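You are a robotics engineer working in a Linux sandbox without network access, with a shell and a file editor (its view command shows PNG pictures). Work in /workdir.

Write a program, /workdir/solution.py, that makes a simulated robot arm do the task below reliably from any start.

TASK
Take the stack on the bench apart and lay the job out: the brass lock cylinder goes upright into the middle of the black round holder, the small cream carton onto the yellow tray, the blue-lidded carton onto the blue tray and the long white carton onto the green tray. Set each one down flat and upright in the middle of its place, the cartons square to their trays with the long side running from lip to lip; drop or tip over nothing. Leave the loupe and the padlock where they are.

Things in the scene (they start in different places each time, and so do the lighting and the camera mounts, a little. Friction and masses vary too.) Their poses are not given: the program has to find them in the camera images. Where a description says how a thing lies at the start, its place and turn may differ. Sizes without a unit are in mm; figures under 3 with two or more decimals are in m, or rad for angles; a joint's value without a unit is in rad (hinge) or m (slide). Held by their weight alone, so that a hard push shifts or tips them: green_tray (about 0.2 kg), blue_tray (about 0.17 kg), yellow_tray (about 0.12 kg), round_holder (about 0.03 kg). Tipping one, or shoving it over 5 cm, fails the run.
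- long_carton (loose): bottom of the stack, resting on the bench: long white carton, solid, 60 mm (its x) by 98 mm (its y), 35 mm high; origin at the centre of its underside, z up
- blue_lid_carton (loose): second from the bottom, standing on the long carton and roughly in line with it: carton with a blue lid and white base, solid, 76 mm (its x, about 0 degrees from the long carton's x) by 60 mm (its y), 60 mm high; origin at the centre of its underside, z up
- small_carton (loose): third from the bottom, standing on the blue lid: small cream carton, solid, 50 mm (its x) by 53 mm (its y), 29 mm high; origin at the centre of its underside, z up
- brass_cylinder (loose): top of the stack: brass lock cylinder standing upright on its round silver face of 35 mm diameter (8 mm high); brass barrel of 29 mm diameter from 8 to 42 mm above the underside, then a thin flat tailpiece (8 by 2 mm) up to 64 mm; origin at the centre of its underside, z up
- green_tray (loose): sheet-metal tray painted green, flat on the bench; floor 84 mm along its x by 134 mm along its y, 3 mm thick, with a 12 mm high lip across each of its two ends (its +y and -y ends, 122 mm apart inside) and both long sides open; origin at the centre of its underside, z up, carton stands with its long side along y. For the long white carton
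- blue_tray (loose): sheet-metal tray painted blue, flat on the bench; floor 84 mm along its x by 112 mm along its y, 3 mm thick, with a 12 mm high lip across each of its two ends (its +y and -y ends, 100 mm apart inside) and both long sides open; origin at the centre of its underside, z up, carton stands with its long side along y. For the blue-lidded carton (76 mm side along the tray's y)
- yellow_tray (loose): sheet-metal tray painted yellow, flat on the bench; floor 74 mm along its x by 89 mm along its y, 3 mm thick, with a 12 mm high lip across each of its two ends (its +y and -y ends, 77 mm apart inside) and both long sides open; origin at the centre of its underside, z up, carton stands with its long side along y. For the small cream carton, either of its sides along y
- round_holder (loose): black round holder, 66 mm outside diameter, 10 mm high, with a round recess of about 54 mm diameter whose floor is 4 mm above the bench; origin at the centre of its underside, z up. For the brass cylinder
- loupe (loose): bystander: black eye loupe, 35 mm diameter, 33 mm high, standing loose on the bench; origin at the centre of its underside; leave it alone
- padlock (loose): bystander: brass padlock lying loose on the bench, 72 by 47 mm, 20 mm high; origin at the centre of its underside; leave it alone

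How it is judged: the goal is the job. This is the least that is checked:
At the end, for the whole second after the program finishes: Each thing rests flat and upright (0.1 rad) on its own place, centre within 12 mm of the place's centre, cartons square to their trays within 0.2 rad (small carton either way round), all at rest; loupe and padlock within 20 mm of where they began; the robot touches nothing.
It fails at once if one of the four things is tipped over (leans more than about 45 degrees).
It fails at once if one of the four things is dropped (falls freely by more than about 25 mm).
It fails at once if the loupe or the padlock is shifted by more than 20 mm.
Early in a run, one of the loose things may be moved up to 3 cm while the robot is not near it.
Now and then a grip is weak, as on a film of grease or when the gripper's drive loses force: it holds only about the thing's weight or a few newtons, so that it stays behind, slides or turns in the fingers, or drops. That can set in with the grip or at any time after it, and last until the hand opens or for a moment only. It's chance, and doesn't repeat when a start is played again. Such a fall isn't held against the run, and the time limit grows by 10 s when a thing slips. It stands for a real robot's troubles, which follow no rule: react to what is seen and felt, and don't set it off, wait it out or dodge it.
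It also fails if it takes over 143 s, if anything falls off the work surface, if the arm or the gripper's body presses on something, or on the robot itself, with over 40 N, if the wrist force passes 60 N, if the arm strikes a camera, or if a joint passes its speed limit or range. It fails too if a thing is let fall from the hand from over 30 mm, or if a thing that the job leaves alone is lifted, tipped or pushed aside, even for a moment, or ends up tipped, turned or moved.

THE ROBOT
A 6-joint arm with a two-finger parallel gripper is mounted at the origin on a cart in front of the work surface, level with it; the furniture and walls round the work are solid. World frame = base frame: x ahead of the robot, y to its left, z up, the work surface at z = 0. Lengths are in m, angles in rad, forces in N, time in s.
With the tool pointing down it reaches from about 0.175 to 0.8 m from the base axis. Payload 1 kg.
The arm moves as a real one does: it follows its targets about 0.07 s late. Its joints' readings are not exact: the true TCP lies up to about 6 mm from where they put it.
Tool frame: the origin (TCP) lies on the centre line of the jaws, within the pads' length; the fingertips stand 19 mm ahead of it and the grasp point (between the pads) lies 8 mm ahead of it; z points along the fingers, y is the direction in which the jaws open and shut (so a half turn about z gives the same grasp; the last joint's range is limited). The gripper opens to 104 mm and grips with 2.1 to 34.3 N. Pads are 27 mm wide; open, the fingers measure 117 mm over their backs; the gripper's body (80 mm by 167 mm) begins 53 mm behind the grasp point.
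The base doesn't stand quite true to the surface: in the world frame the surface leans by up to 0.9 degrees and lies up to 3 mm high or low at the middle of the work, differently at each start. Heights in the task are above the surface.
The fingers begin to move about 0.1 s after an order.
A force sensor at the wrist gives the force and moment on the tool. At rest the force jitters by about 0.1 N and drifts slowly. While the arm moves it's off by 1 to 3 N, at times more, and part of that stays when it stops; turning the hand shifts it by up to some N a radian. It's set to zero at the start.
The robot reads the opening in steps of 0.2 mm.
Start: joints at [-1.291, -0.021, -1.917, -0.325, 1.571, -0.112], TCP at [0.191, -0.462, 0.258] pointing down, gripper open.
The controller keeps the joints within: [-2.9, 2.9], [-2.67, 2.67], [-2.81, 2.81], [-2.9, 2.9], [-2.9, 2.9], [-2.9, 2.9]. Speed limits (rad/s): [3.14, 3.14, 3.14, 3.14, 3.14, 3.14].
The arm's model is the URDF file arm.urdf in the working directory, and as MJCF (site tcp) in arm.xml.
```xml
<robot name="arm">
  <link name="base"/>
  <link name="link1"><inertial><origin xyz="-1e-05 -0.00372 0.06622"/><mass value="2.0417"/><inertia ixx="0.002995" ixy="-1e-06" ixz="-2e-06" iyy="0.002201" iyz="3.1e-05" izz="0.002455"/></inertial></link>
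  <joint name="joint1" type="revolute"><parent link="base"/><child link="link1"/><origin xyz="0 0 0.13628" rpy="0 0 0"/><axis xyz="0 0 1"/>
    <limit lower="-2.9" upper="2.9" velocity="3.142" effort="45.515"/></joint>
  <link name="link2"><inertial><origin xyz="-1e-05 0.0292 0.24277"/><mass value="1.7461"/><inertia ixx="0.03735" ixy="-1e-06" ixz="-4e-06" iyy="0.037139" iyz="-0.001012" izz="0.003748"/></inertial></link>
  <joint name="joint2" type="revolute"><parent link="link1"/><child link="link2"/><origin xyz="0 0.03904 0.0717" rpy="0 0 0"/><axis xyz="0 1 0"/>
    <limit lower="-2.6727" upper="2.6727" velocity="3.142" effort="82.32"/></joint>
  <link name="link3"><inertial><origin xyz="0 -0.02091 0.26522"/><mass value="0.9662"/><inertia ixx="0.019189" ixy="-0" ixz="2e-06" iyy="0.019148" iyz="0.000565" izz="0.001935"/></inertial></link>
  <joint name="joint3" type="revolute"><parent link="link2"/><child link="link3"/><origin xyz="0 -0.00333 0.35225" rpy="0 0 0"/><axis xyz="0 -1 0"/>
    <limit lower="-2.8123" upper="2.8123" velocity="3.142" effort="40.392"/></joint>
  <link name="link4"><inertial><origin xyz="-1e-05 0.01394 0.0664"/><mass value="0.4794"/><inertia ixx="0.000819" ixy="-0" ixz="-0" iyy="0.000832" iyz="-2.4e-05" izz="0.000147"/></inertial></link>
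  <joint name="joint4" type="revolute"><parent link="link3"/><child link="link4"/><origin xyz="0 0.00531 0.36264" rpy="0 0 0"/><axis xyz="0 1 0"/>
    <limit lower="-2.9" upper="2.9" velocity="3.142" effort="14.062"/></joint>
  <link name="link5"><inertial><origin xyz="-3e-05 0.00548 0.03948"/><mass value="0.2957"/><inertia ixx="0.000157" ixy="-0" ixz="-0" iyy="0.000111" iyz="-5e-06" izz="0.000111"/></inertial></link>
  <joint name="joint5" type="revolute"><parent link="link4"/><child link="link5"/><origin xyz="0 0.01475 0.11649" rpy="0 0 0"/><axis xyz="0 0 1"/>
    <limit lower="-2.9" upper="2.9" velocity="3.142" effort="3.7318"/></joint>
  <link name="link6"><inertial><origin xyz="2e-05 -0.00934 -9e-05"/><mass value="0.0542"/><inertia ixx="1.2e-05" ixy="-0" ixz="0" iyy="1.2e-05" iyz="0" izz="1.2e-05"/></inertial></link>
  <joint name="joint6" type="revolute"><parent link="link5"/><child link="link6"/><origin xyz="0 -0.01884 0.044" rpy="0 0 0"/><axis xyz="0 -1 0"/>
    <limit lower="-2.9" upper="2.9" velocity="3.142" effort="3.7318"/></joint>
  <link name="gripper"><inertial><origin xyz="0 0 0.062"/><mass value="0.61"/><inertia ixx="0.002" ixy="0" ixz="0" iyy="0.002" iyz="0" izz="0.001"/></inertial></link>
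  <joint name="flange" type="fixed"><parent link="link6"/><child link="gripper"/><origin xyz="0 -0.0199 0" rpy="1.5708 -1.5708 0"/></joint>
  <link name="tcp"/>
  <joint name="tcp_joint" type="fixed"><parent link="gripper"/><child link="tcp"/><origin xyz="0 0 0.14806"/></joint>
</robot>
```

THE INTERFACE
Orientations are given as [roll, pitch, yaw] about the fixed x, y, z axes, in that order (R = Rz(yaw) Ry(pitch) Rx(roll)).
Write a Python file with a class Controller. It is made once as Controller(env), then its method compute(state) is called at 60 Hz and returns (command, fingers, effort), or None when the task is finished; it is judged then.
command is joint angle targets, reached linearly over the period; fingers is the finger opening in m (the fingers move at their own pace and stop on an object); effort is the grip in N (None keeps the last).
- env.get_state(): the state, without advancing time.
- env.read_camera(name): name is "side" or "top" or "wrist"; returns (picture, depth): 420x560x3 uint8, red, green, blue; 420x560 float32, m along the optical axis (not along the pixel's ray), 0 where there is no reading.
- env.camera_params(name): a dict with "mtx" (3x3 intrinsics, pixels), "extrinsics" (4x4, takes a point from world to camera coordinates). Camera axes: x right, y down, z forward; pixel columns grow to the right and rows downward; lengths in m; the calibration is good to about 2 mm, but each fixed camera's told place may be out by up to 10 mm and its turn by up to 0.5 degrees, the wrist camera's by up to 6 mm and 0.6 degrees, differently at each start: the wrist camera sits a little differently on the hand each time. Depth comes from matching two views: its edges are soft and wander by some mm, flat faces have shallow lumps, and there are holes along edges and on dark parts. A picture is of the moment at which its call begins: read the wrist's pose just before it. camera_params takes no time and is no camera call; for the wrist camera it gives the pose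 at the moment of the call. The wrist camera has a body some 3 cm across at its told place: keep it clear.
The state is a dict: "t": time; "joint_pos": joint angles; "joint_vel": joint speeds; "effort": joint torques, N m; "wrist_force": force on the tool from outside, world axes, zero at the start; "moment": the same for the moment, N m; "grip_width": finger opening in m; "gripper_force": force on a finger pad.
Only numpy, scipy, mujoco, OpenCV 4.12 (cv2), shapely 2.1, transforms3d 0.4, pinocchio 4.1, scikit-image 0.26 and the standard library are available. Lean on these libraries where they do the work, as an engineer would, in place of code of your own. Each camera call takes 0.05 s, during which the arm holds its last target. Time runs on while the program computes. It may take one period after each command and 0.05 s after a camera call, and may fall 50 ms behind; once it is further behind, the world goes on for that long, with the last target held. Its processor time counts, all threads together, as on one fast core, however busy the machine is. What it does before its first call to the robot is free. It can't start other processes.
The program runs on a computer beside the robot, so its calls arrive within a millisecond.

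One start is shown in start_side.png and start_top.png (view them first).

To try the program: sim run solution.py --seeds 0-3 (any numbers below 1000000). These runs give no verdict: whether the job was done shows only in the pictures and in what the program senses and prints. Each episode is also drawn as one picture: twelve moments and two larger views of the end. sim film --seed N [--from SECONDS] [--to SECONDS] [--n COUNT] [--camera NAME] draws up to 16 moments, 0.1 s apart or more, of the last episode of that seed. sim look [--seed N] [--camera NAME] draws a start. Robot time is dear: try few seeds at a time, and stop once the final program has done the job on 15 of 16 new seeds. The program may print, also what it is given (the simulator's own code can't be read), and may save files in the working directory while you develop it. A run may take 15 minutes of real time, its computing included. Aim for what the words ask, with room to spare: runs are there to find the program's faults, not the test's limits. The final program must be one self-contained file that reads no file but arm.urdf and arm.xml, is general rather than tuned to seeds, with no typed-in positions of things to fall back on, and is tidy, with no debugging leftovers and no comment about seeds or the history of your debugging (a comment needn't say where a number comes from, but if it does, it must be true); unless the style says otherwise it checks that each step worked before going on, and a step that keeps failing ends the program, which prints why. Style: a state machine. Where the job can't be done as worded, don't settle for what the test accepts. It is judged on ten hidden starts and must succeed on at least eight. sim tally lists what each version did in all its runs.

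View /workdir/start_side.png

View /workdir/start_top.png

```bash
cd /workdir; ls -la; cat arm.xml; sim --help; sim run --help; sim look --help; sim film --help; nproc
```

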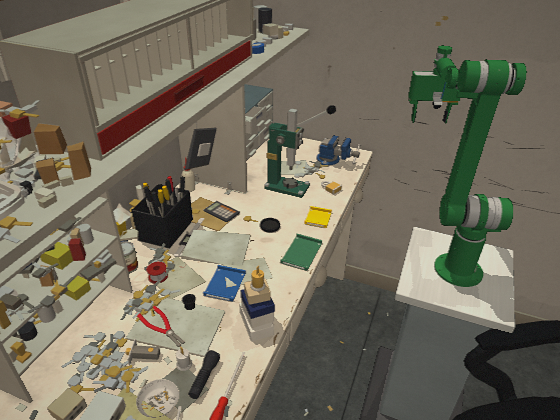

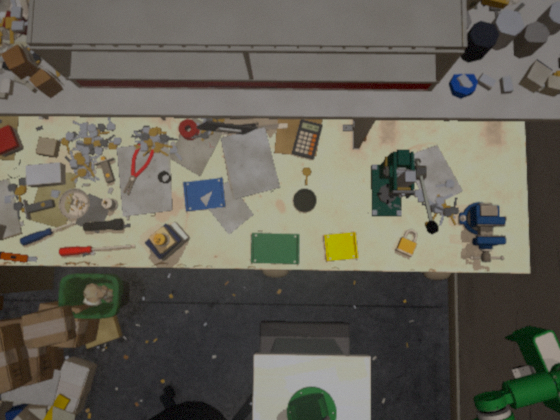

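```text
total 740
drwxr-xr-x  3 agent agent   4096 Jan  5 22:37 .
drwxr-xr-x 23 root  root    4096 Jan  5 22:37 ..
-rw-r--r--  1 agent agent   3043 Jan  1  1970 arm.urdf
-rw-r--r--  1 agent agent   2084 Jan  1  1970 arm.xml
drwxr-xr-x  2 agent agent   4096 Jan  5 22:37 pics
-rw-r--r--  1 agent agent 374992 Jan  1  1970 start_side.png
-rw-r--r--  1 agent agent 357086 Jan  1  1970 start_top.png
<mujoco model="arm">
  <compiler angle="radian" eulerseq="XYZ"/>
  <worldbody>
    <body name="link1" pos="0 0 0.13628" euler="0 0 0">
      <joint name="joint1" axis="0 0 1" range="-2.9 2.9" armature="0.184"/>
      <inertial pos="-1e-05 -0.00372 0.06622" mass="2.0417" fullinertia="0.002995 0.002201 0.002455 -1e-06 -2e-06 3.1e-05"/>
      <body name="link2" pos="0 0.03904 0.0717" euler="0 0 0">
        <joint name="joint2" axis="0 1 0" range="-2.6727 2.6727" armature="0.3"/>
        <inertial pos="-1e-05 0.0292 0.24277" mass="1.7461" fullinertia="0.03735 0.037139 0.003748 -1e-06 -4e-06 -0.001012"/>
        <body name="link3" pos="0 -0.00333 0.35225" euler="0 0 0">
          <joint name="joint3" axis="0 -1 0" range="-2.8123 2.8123" armature="0.105"/>
          <inertial pos="0 -0.02091 0.26522" mass="0.9662" fullinertia="0.019189 0.019148 0.001935 -0 2e-06 0.000565"/>
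          <body name="link4" pos="0 0.00531 0.36264" euler="0 0 0">
            <joint name="joint4" axis="0 1 0" range="-2.9 2.9" armature="0.0207"/>
            <inertial pos="-1e-05 0.01394 0.0664" mass="0.4794" fullinertia="0.000819 0.000832 0.000147 -0 -0 -2.4e-05"/>
            <body name="link5" pos="0 0.01475 0.11649" euler="0 0 0">
              <joint name="joint5" axis="0 0 1" range="-2.9 2.9" armature="0.00583"/>
              <inertial pos="-3e-05 0.00548 0.03948" mass="0.2957" fullinertia="0.000157 0.000111 0.000111 -0 -0 -5e-06"/>
              <body name="link6" pos="0 -0.01884 0.044" euler="0 0 0">
                <joint name="joint6" axis="0 -1 0" range="-2.9 2.9" armature="0.00248"/>
                <inertial pos="2e-05 -0.00934 -9e-05" mass="0.0542" fullinertia="1.2e-05 1.2e-05 1.2e-05 -0 0 0"/>
                <body name="gripper" pos="0 -0.0199 0" euler="1.5708 -1.5708 0">
                  <inertial pos="0 0 0.062" mass="0.61" diaginertia="0.002 0.002 0.001"/>
                  <site name="tcp" pos="0 0 0.14806"/>
                </body>
              </body>
            </body>
          </body>
        </body>
      </body>
    </body>
  </worldbody>
</mujoco>usage: sim [-h] {run,look,film,tally} ...

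positional arguments:
  {run,look,film,tally}

options:
  -h, --help            show this help message and exit
usage: sim run [-h] [--seeds SEEDS] [--film] program

positional arguments:
  program

options:
  -h, --help     show this help message and exit
  --seeds SEEDS
  --film
usage: sim look [-h] [--seed SEED] [--camera CAMERA]

options:
  -h, --help       show this help message and exit
  --seed SEED
  --camera CAMERA
usage: sim film [-h] [--seed SEED] [--from START] [--to STOP] [--n N]
                [--camera CAMERA]

options:
  -h, --help       show this help message and exit
  --seed SEED
  --from START
  --to STOP
  --n N
  --camera CAMERA
4
```

```bash
cd /workdir; for s in 1 2 3 4 5 6; do sim look --seed $s --camera top; done; sim look --seed 1 --camera wrist; ls pics
mkdir -p dev; cat > dev/grab.py <<'E'
import numpy as np, pickle, time
class Controller:
    def __init__(s, env):
        s.env=env
    def compute(s, st):
        d={'st':st}
        for n in ('top','side','wrist'):
            d[n]=(s.env.camera_params(n),)+tuple(s.env.read_camera(n))
            print(n,d[n][0])
        print(st)
        pickle.dump(d,open('/workdir/dev/g_%d.pkl'%(time.time()*1000),'wb'))
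        return None
E
sim run dev/grab.py --seeds 0; ls dev
```

```text
picture: /workdir/pics/look_1.png
picture: /workdir/pics/look_2.png
picture: /workdir/pics/look_3.png
picture: /workdir/pics/look_4.png
picture: /workdir/pics/look_5.png
picture: /workdir/pics/look_6.png
picture: /workdir/pics/look_7.png
look_1.png
look_2.png
look_3.png
look_4.png
look_5.png
look_6.png
look_7.png
seed 0: ran (1.45 s)
  peaks (forces smoothed over 0.04 s; joint_speed as a share of its limit): {'wrist_N': 0.01, 'joint_speed': 0.0}
  printed:
    top {'mtx': array([[508.55310964,   0.        , 281.13249836],
           [  0.        , 508.55310964, 212.99479527],
           [  0.        ,   0.        ,   1.        ]]), 'extrinsics': array([[-1.95235042e-04, -9.99977505e-01, -6.70458372e-03,
             9.14597733e-02],
           [-9.92652561e-01,  1.00504688e-03, -1.20995388e-01,
             5.55230004e-01],
           [ 1.20999405e-01,  6.63169965e-03, -9.92630427e-01,
             1.34978666e+00],
           [ 0.00000000e+00,  0.00000000e+00,  0.00000000e+00,
             1.00000000e+00]])}
    side {'mtx': array([[453.76735553,   0.        , 281.75200759],
           [  0.        , 453.76735553, 212.48562619],
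           [  0.        ,   0.        ,   1.        ]]), 'extrinsics': array([[-0.93529515, -0.35366312, -0.01205739,  0.51404485],
           [-0.20145428,  0.56015884, -0.80351618,  0.14675062],
           [ 0.29092809, -0.74909577, -0.59516079,  1.28163031],
           [ 0.        ,  0.        ,  0.        ,  1.        ]])}
    wrist {'mtx': array([[438.76666777,   0.        , 285.28444105],
           [  0.        , 438.76666777, 205.51312855],
           [  0.        ,   0.        ,   1.        ]]), 'extrinsics': array([[-0.92380686, -0.38285103, -0.00244229, -0.00186187],
           [-0.36508279,  0.87897564,  0.30678392,  0.43341773],
           [-0.11530582,  0.28430073, -0.95177606,  0.54210524],
           [ 0.        ,  0.        ,  0.        ,  1.        ]])}
    {'t': 0.0, 'joint_pos': array([-1.28871203, -0.02056211, -1.92027479, -0.3201773 ,  1.57241234,
           -0.11183361]), 'joint_vel': array([ 1.13791434e-03, -8.90918483e-04, -1.81828450e-03, -1.04044203e-03,
           -1.12698620e-03,  3.19943803e-05]), 'effort': array([-2.38878724e-02, -1.04679255e+01,  9.10525757e+00, -1.82043387e+00,
           -7.84965910e-03,  3.87891003e-03]), 'wrist_force': array([0., 0., 0.]), 'moment': array([-3.54737009e-05, -4.99126304e-04,  3.01926692e-04]), 'gripper_force': 0.0, 'grip_width': 0.103806}
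1 run
g_1799188680154.pkl
grab.py
```

```bash
cd /workdir; cat > dev/a.py <<'E'
import cv2,numpy as np,pickle,glob,mujoco
ims=[cv2.imread(f'pics/look_{i}.png') for i in range(1,7)]
print(ims[0].shape)
ims=[cv2.resize(i[100:300,80:480],None,fx=2,fy=2,interpolation=cv2.INTER_CUBIC) for i in ims]
cv2.imwrite('dev/o.png',np.vstack([np.hstack(ims[i:i+2]) for i in (0,2,4)]))
d=pickle.load(open(glob.glob('dev/g_*')[0],'rb'))
m=mujoco.MjModel.from_xml_path('arm.xml');D=mujoco.MjData(m);D.qpos[:]=d['st']['joint_pos'];mujoco.mj_kinematics(m,D)
T=np.eye(4);T[:3,:3]=D.site_xmat[0].reshape(3,3);T[:3,3]=D.site_xpos[0]
np.set_printoptions(precision=4,suppress=True)
print(T);print(np.linalg.inv(T)@np.linalg.inv(d['wrist'][0]['extrinsics']));print(D.xpos)
outs=[]
for n in ('top','side'):
    p,im,dp=d[n];K=p['mtx'];C=np.linalg.inv(p['extrinsics']);print(n,C[:3,3])
    v,u=np.mgrid[:420,:560]
    P=np.stack([(u-K[0,2])/K[0,0]*dp,(v-K[1,2])/K[1,1]*dp,dp],-1)@C[:3,:3].T+C[:3,3]
    P=P[dp>0]
    H=np.full((200,320),-1.)
    i=((1.0-P[:,0])/.005).astype(int);j=((.8-P[:,1])/.005).astype(int);ok=(i>=0)&(i<200)&(j>=0)&(j<320)
    np.maximum.at(H,(i[ok],j[ok]),P[ok,2])
    o=cv2.applyColorMap(np.clip((H+.02)/.6*255,0,255).astype(np.uint8),cv2.COLORMAP_TURBO);o[H==-1]=0
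    o=cv2.resize(o,None,fx=4,fy=4,interpolation=0)
    for x in np.arange(0,1,.1): cv2.putText(o,'-%.1f'%x,(0,int((1-x)*800)+4),0,.5,(255,255,255))
    for y in np.arange(-.7,.8,.1): cv2.putText(o,'|%.1f'%y,(int((.8-y)*800),620),0,.5,(255,255,255))
    outs.append(o[:640])
    for z0,z1 in((.05,.1),(.1,.2),(.2,.3),(.3,.4),(.4,.45),(.45,.5),(.5,.7)):
        q=P[(P[:,2]>z0)&(P[:,2]<z1)&(P[:,0]>.3)&(P[:,1]>-.1)&(P[:,1]<.3)]
        if len(q):print(z0,z1,len(q),np.percentile(q[:,0],[0,2,50]))
cv2.imwrite('dev/h.png',np.vstack(outs))
E
python3 dev/a.py
```

View /workdir/dev/o.png

View /workdir/dev/h.png

View /workdir/pics/look_7.png

```text
(420, 560, 3)
[[ 0.3838 -0.9234 -0.0009  0.1916]
 [-0.9234 -0.3838  0.0088 -0.4596]
 [-0.0085 -0.0026 -1.      0.2548]
 [ 0.      0.      0.      1.    ]]
[[-0.001  -0.9544 -0.2987  0.0798]
 [ 1.     -0.001  -0.0002  0.0036]
 [-0.0001 -0.2987  0.9544 -0.1289]
 [ 0.      0.      0.      1.    ]]
[[ 0.      0.      0.    ]
 [ 0.      0.      0.1363]
 [ 0.0375  0.0109  0.208 ]
 [ 0.0323  0.0169  0.5602]
 [ 0.1329 -0.3113  0.443 ]
 [ 0.1795 -0.419   0.442 ]
 [ 0.1917 -0.4611  0.4228]
 [ 0.1917 -0.461   0.4029]]
top [0.3878 0.0819 1.4076]
0.05 0.1 259 [0.5188 0.5199 0.5592]
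0.1 0.2 560 [0.5198 0.5221 0.5494]
0.2 0.3 72 [0.6974 0.6982 0.7292]
0.3 0.4 418 [0.6855 0.686  0.69  ]
0.4 0.45 3096 [0.686  0.6905 0.7131]
0.45 0.5 4228 [0.6894 0.6935 0.7348]
0.5 0.7 19131 [0.7341 0.7371 0.7707]
side [0.1375 1.0597 0.8869]
0.05 0.1 2503 [0.5109 0.5264 0.9126]
0.1 0.2 1926 [0.511  0.5211 0.9761]
0.2 0.3 141 [0.6856 0.6868 0.7079]
0.3 0.4 771 [0.6749 0.6764 0.6838]
0.4 0.45 2317 [0.6815 0.6837 0.7114]
0.45 0.5 2950 [0.7269 0.7301 0.738 ]
0.5 0.7 8995 [0.7282 0.7341 0.8093]
```

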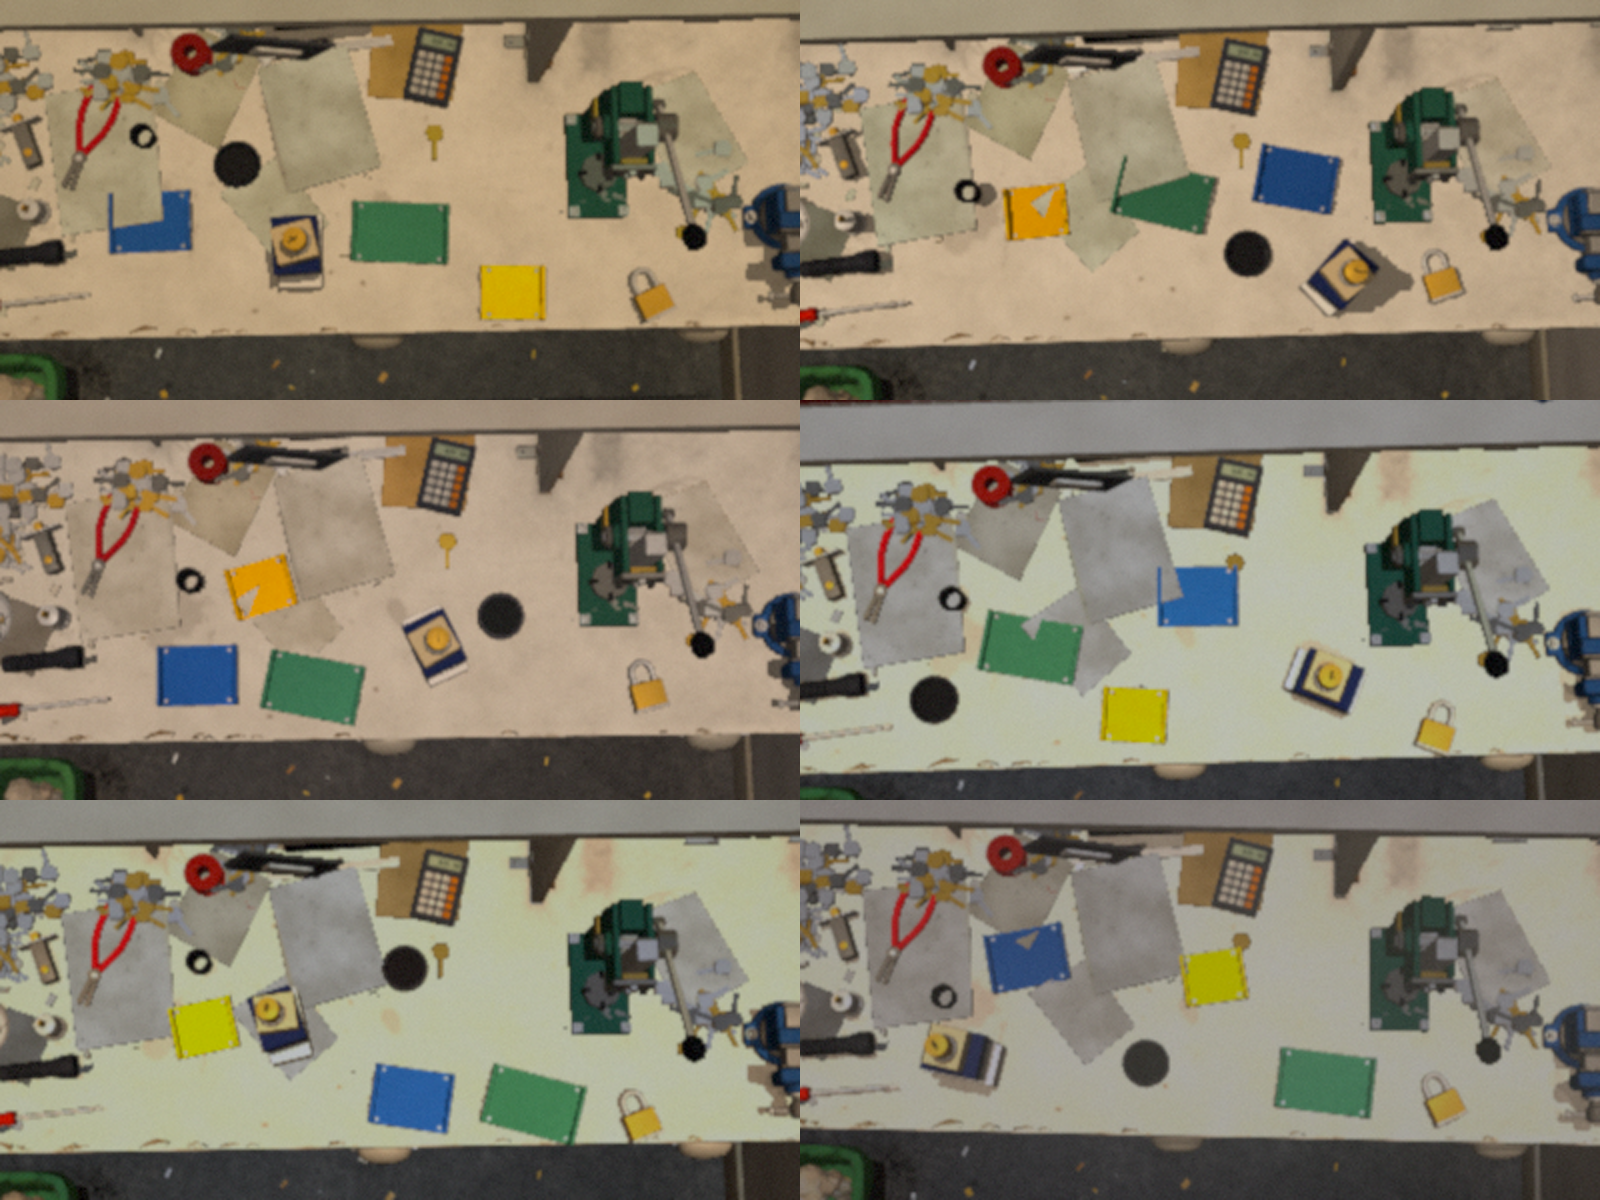

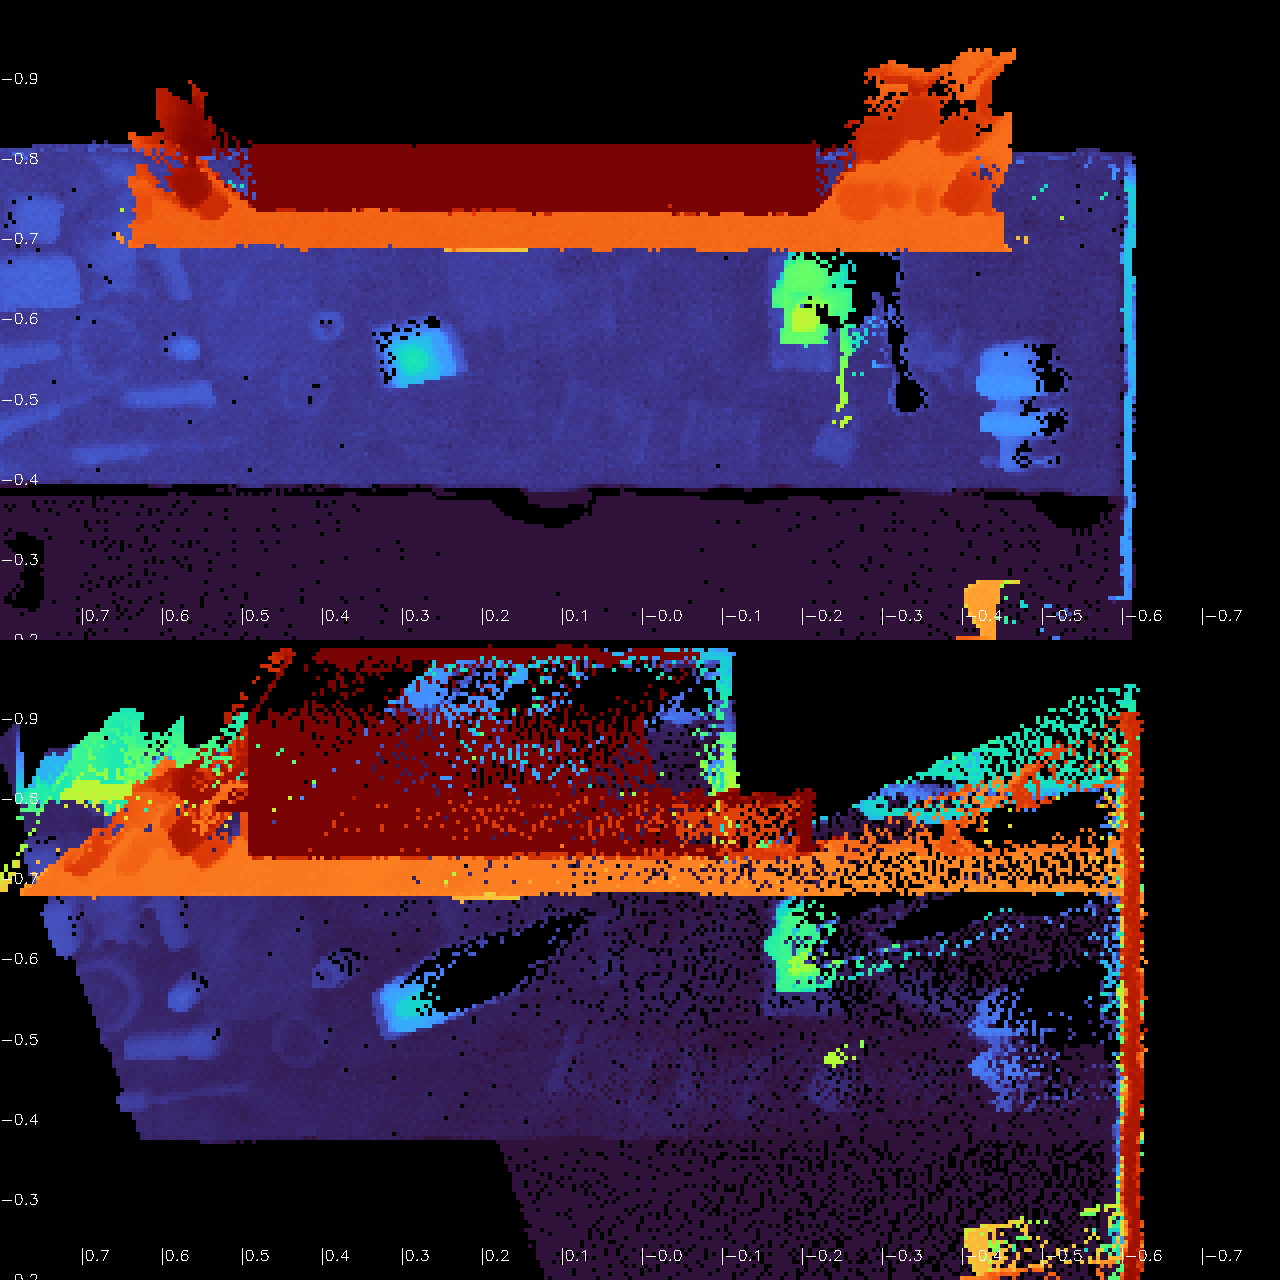

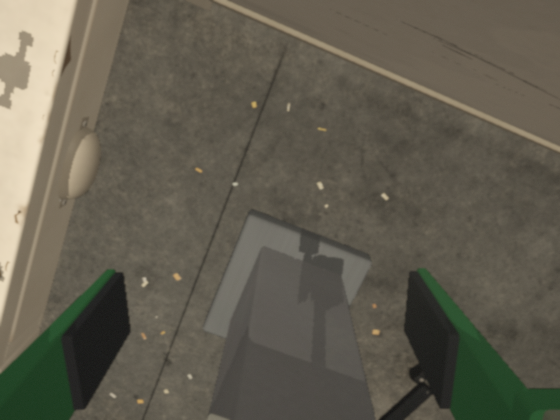

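```bash
cd /workdir; cat > dev/b.py <<'E'
import cv2,numpy as np,pickle,glob
d=pickle.load(open(glob.glob('dev/g_*')[0],'rb'))
p,im,dp=d['top'];K=p['mtx'];C=np.linalg.inv(p['extrinsics'])
v,u=np.mgrid[:420,:560]
P=np.stack([(u-K[0,2])/K[0,0]*dp,(v-K[1,2])/K[1,1]*dp,dp],-1)@C[:3,:3].T+C[:3,3]
z=cv2.applyColorMap(np.clip((P[...,2]+.01)/.2*255,0,255).astype(np.uint8),cv2.COLORMAP_TURBO);z[dp==0]=0
f=lambda i:cv2.resize(i[120:290,100:480],(1120,501),interpolation=0)
p,w,wd=d['wrist']
wz=cv2.applyColorMap(np.clip((wd-.05)/.2*255,0,255).astype(np.uint8),cv2.COLORMAP_TURBO);wz[wd==0]=0
cv2.imwrite('dev/o.png',np.vstack([f(im[...,::-1]),f(z),np.hstack([w[...,::-1],wz])]))
print(wd[270:420:15,10:140:12].round(3))
pts={1:dict(b=(170,238),g=(400,232),y=(512,292),k=(237,163),lid=(298,268)),2:dict(b=(497,180),g=(380,205),y=(232,225),k=(448,253)),3:dict(b=(197,275),g=(313,287),y=(272,185),k=(500,215)),4:dict(b=(410,200),g=(230,260),y=(335,315),k=(133,300)),5:dict(b=(410,298),g=(532,303),y=(205,228),k=(404,168)),6:dict(b=(225,168),g=(525,282),y=(415,178),k=(345,263))}
for i,q in pts.items():
    h=cv2.cvtColor(cv2.imread(f'pics/look_{i}.png'),cv2.COLOR_BGR2HSV)
    print(i,{k:h[100+y//2,80+x//2].tolist() for k,(x,y) in q.items()},h[170,340])
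E
python3 dev/b.py
```

View /workdir/dev/o.png

```text
[[0.414 0.417 0.455 0.485 0.525 1.223 1.226 1.228 1.228 1.231 1.153]
 [0.419 0.43  0.466 0.506 0.    1.242 1.241 1.238 0.    0.15  0.151]
 [0.425 0.446 0.482 0.521 1.248 1.256 1.259 0.    0.14  0.142 0.147]
 [0.431 0.471 0.501 0.    1.273 1.273 0.    0.13  0.132 0.137 0.149]
 [0.446 0.484 0.528 0.    1.286 0.    0.123 0.125 0.129 0.139 0.148]
 [0.465 0.51  0.544 1.298 0.122 0.116 0.119 0.12  0.127 0.14  0.148]
 [0.486 0.524 0.72  0.11  0.11  0.111 0.119 0.121 0.    0.137 0.151]
 [0.5   0.548 0.105 0.105 0.107 0.112 0.119 0.122 0.129 0.138 1.338]
 [0.514 0.1   0.1   0.102 0.    0.112 0.118 0.122 0.128 0.    1.351]
 [0.09  0.096 0.098 0.101 0.107 0.112 0.119 0.126 0.134 1.371 1.36 ]]
1 {'b': [106, 185, 116], 'g': [66, 118, 108], 'y': [25, 255, 207], 'k': [5, 55, 28], 'lid': [117, 124, 64]} [ 18  80 195]
2 {'b': [107, 184, 112], 'g': [70, 130, 90], 'y': [20, 255, 212], 'k': [174, 38, 34]} [ 18  70 192]
3 {'b': [108, 185, 138], 'g': [71, 121, 116], 'y': [21, 255, 221], 'k': [40, 26, 30]} [ 15  59 187]
4 {'b': [105, 194, 155], 'g': [68, 122, 121], 'y': [28, 255, 185], 'k': [170, 32, 24]} [ 33  35 188]
5 {'b': [106, 195, 156], 'g': [68, 120, 127], 'y': [31, 255, 189], 'k': [173, 46, 22]} [ 32  50 187]
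6 {'b': [109, 152, 119], 'g': [71, 100, 115], 'y': [30, 255, 168], 'k': [15, 37, 55]} [ 27  30 168]
```

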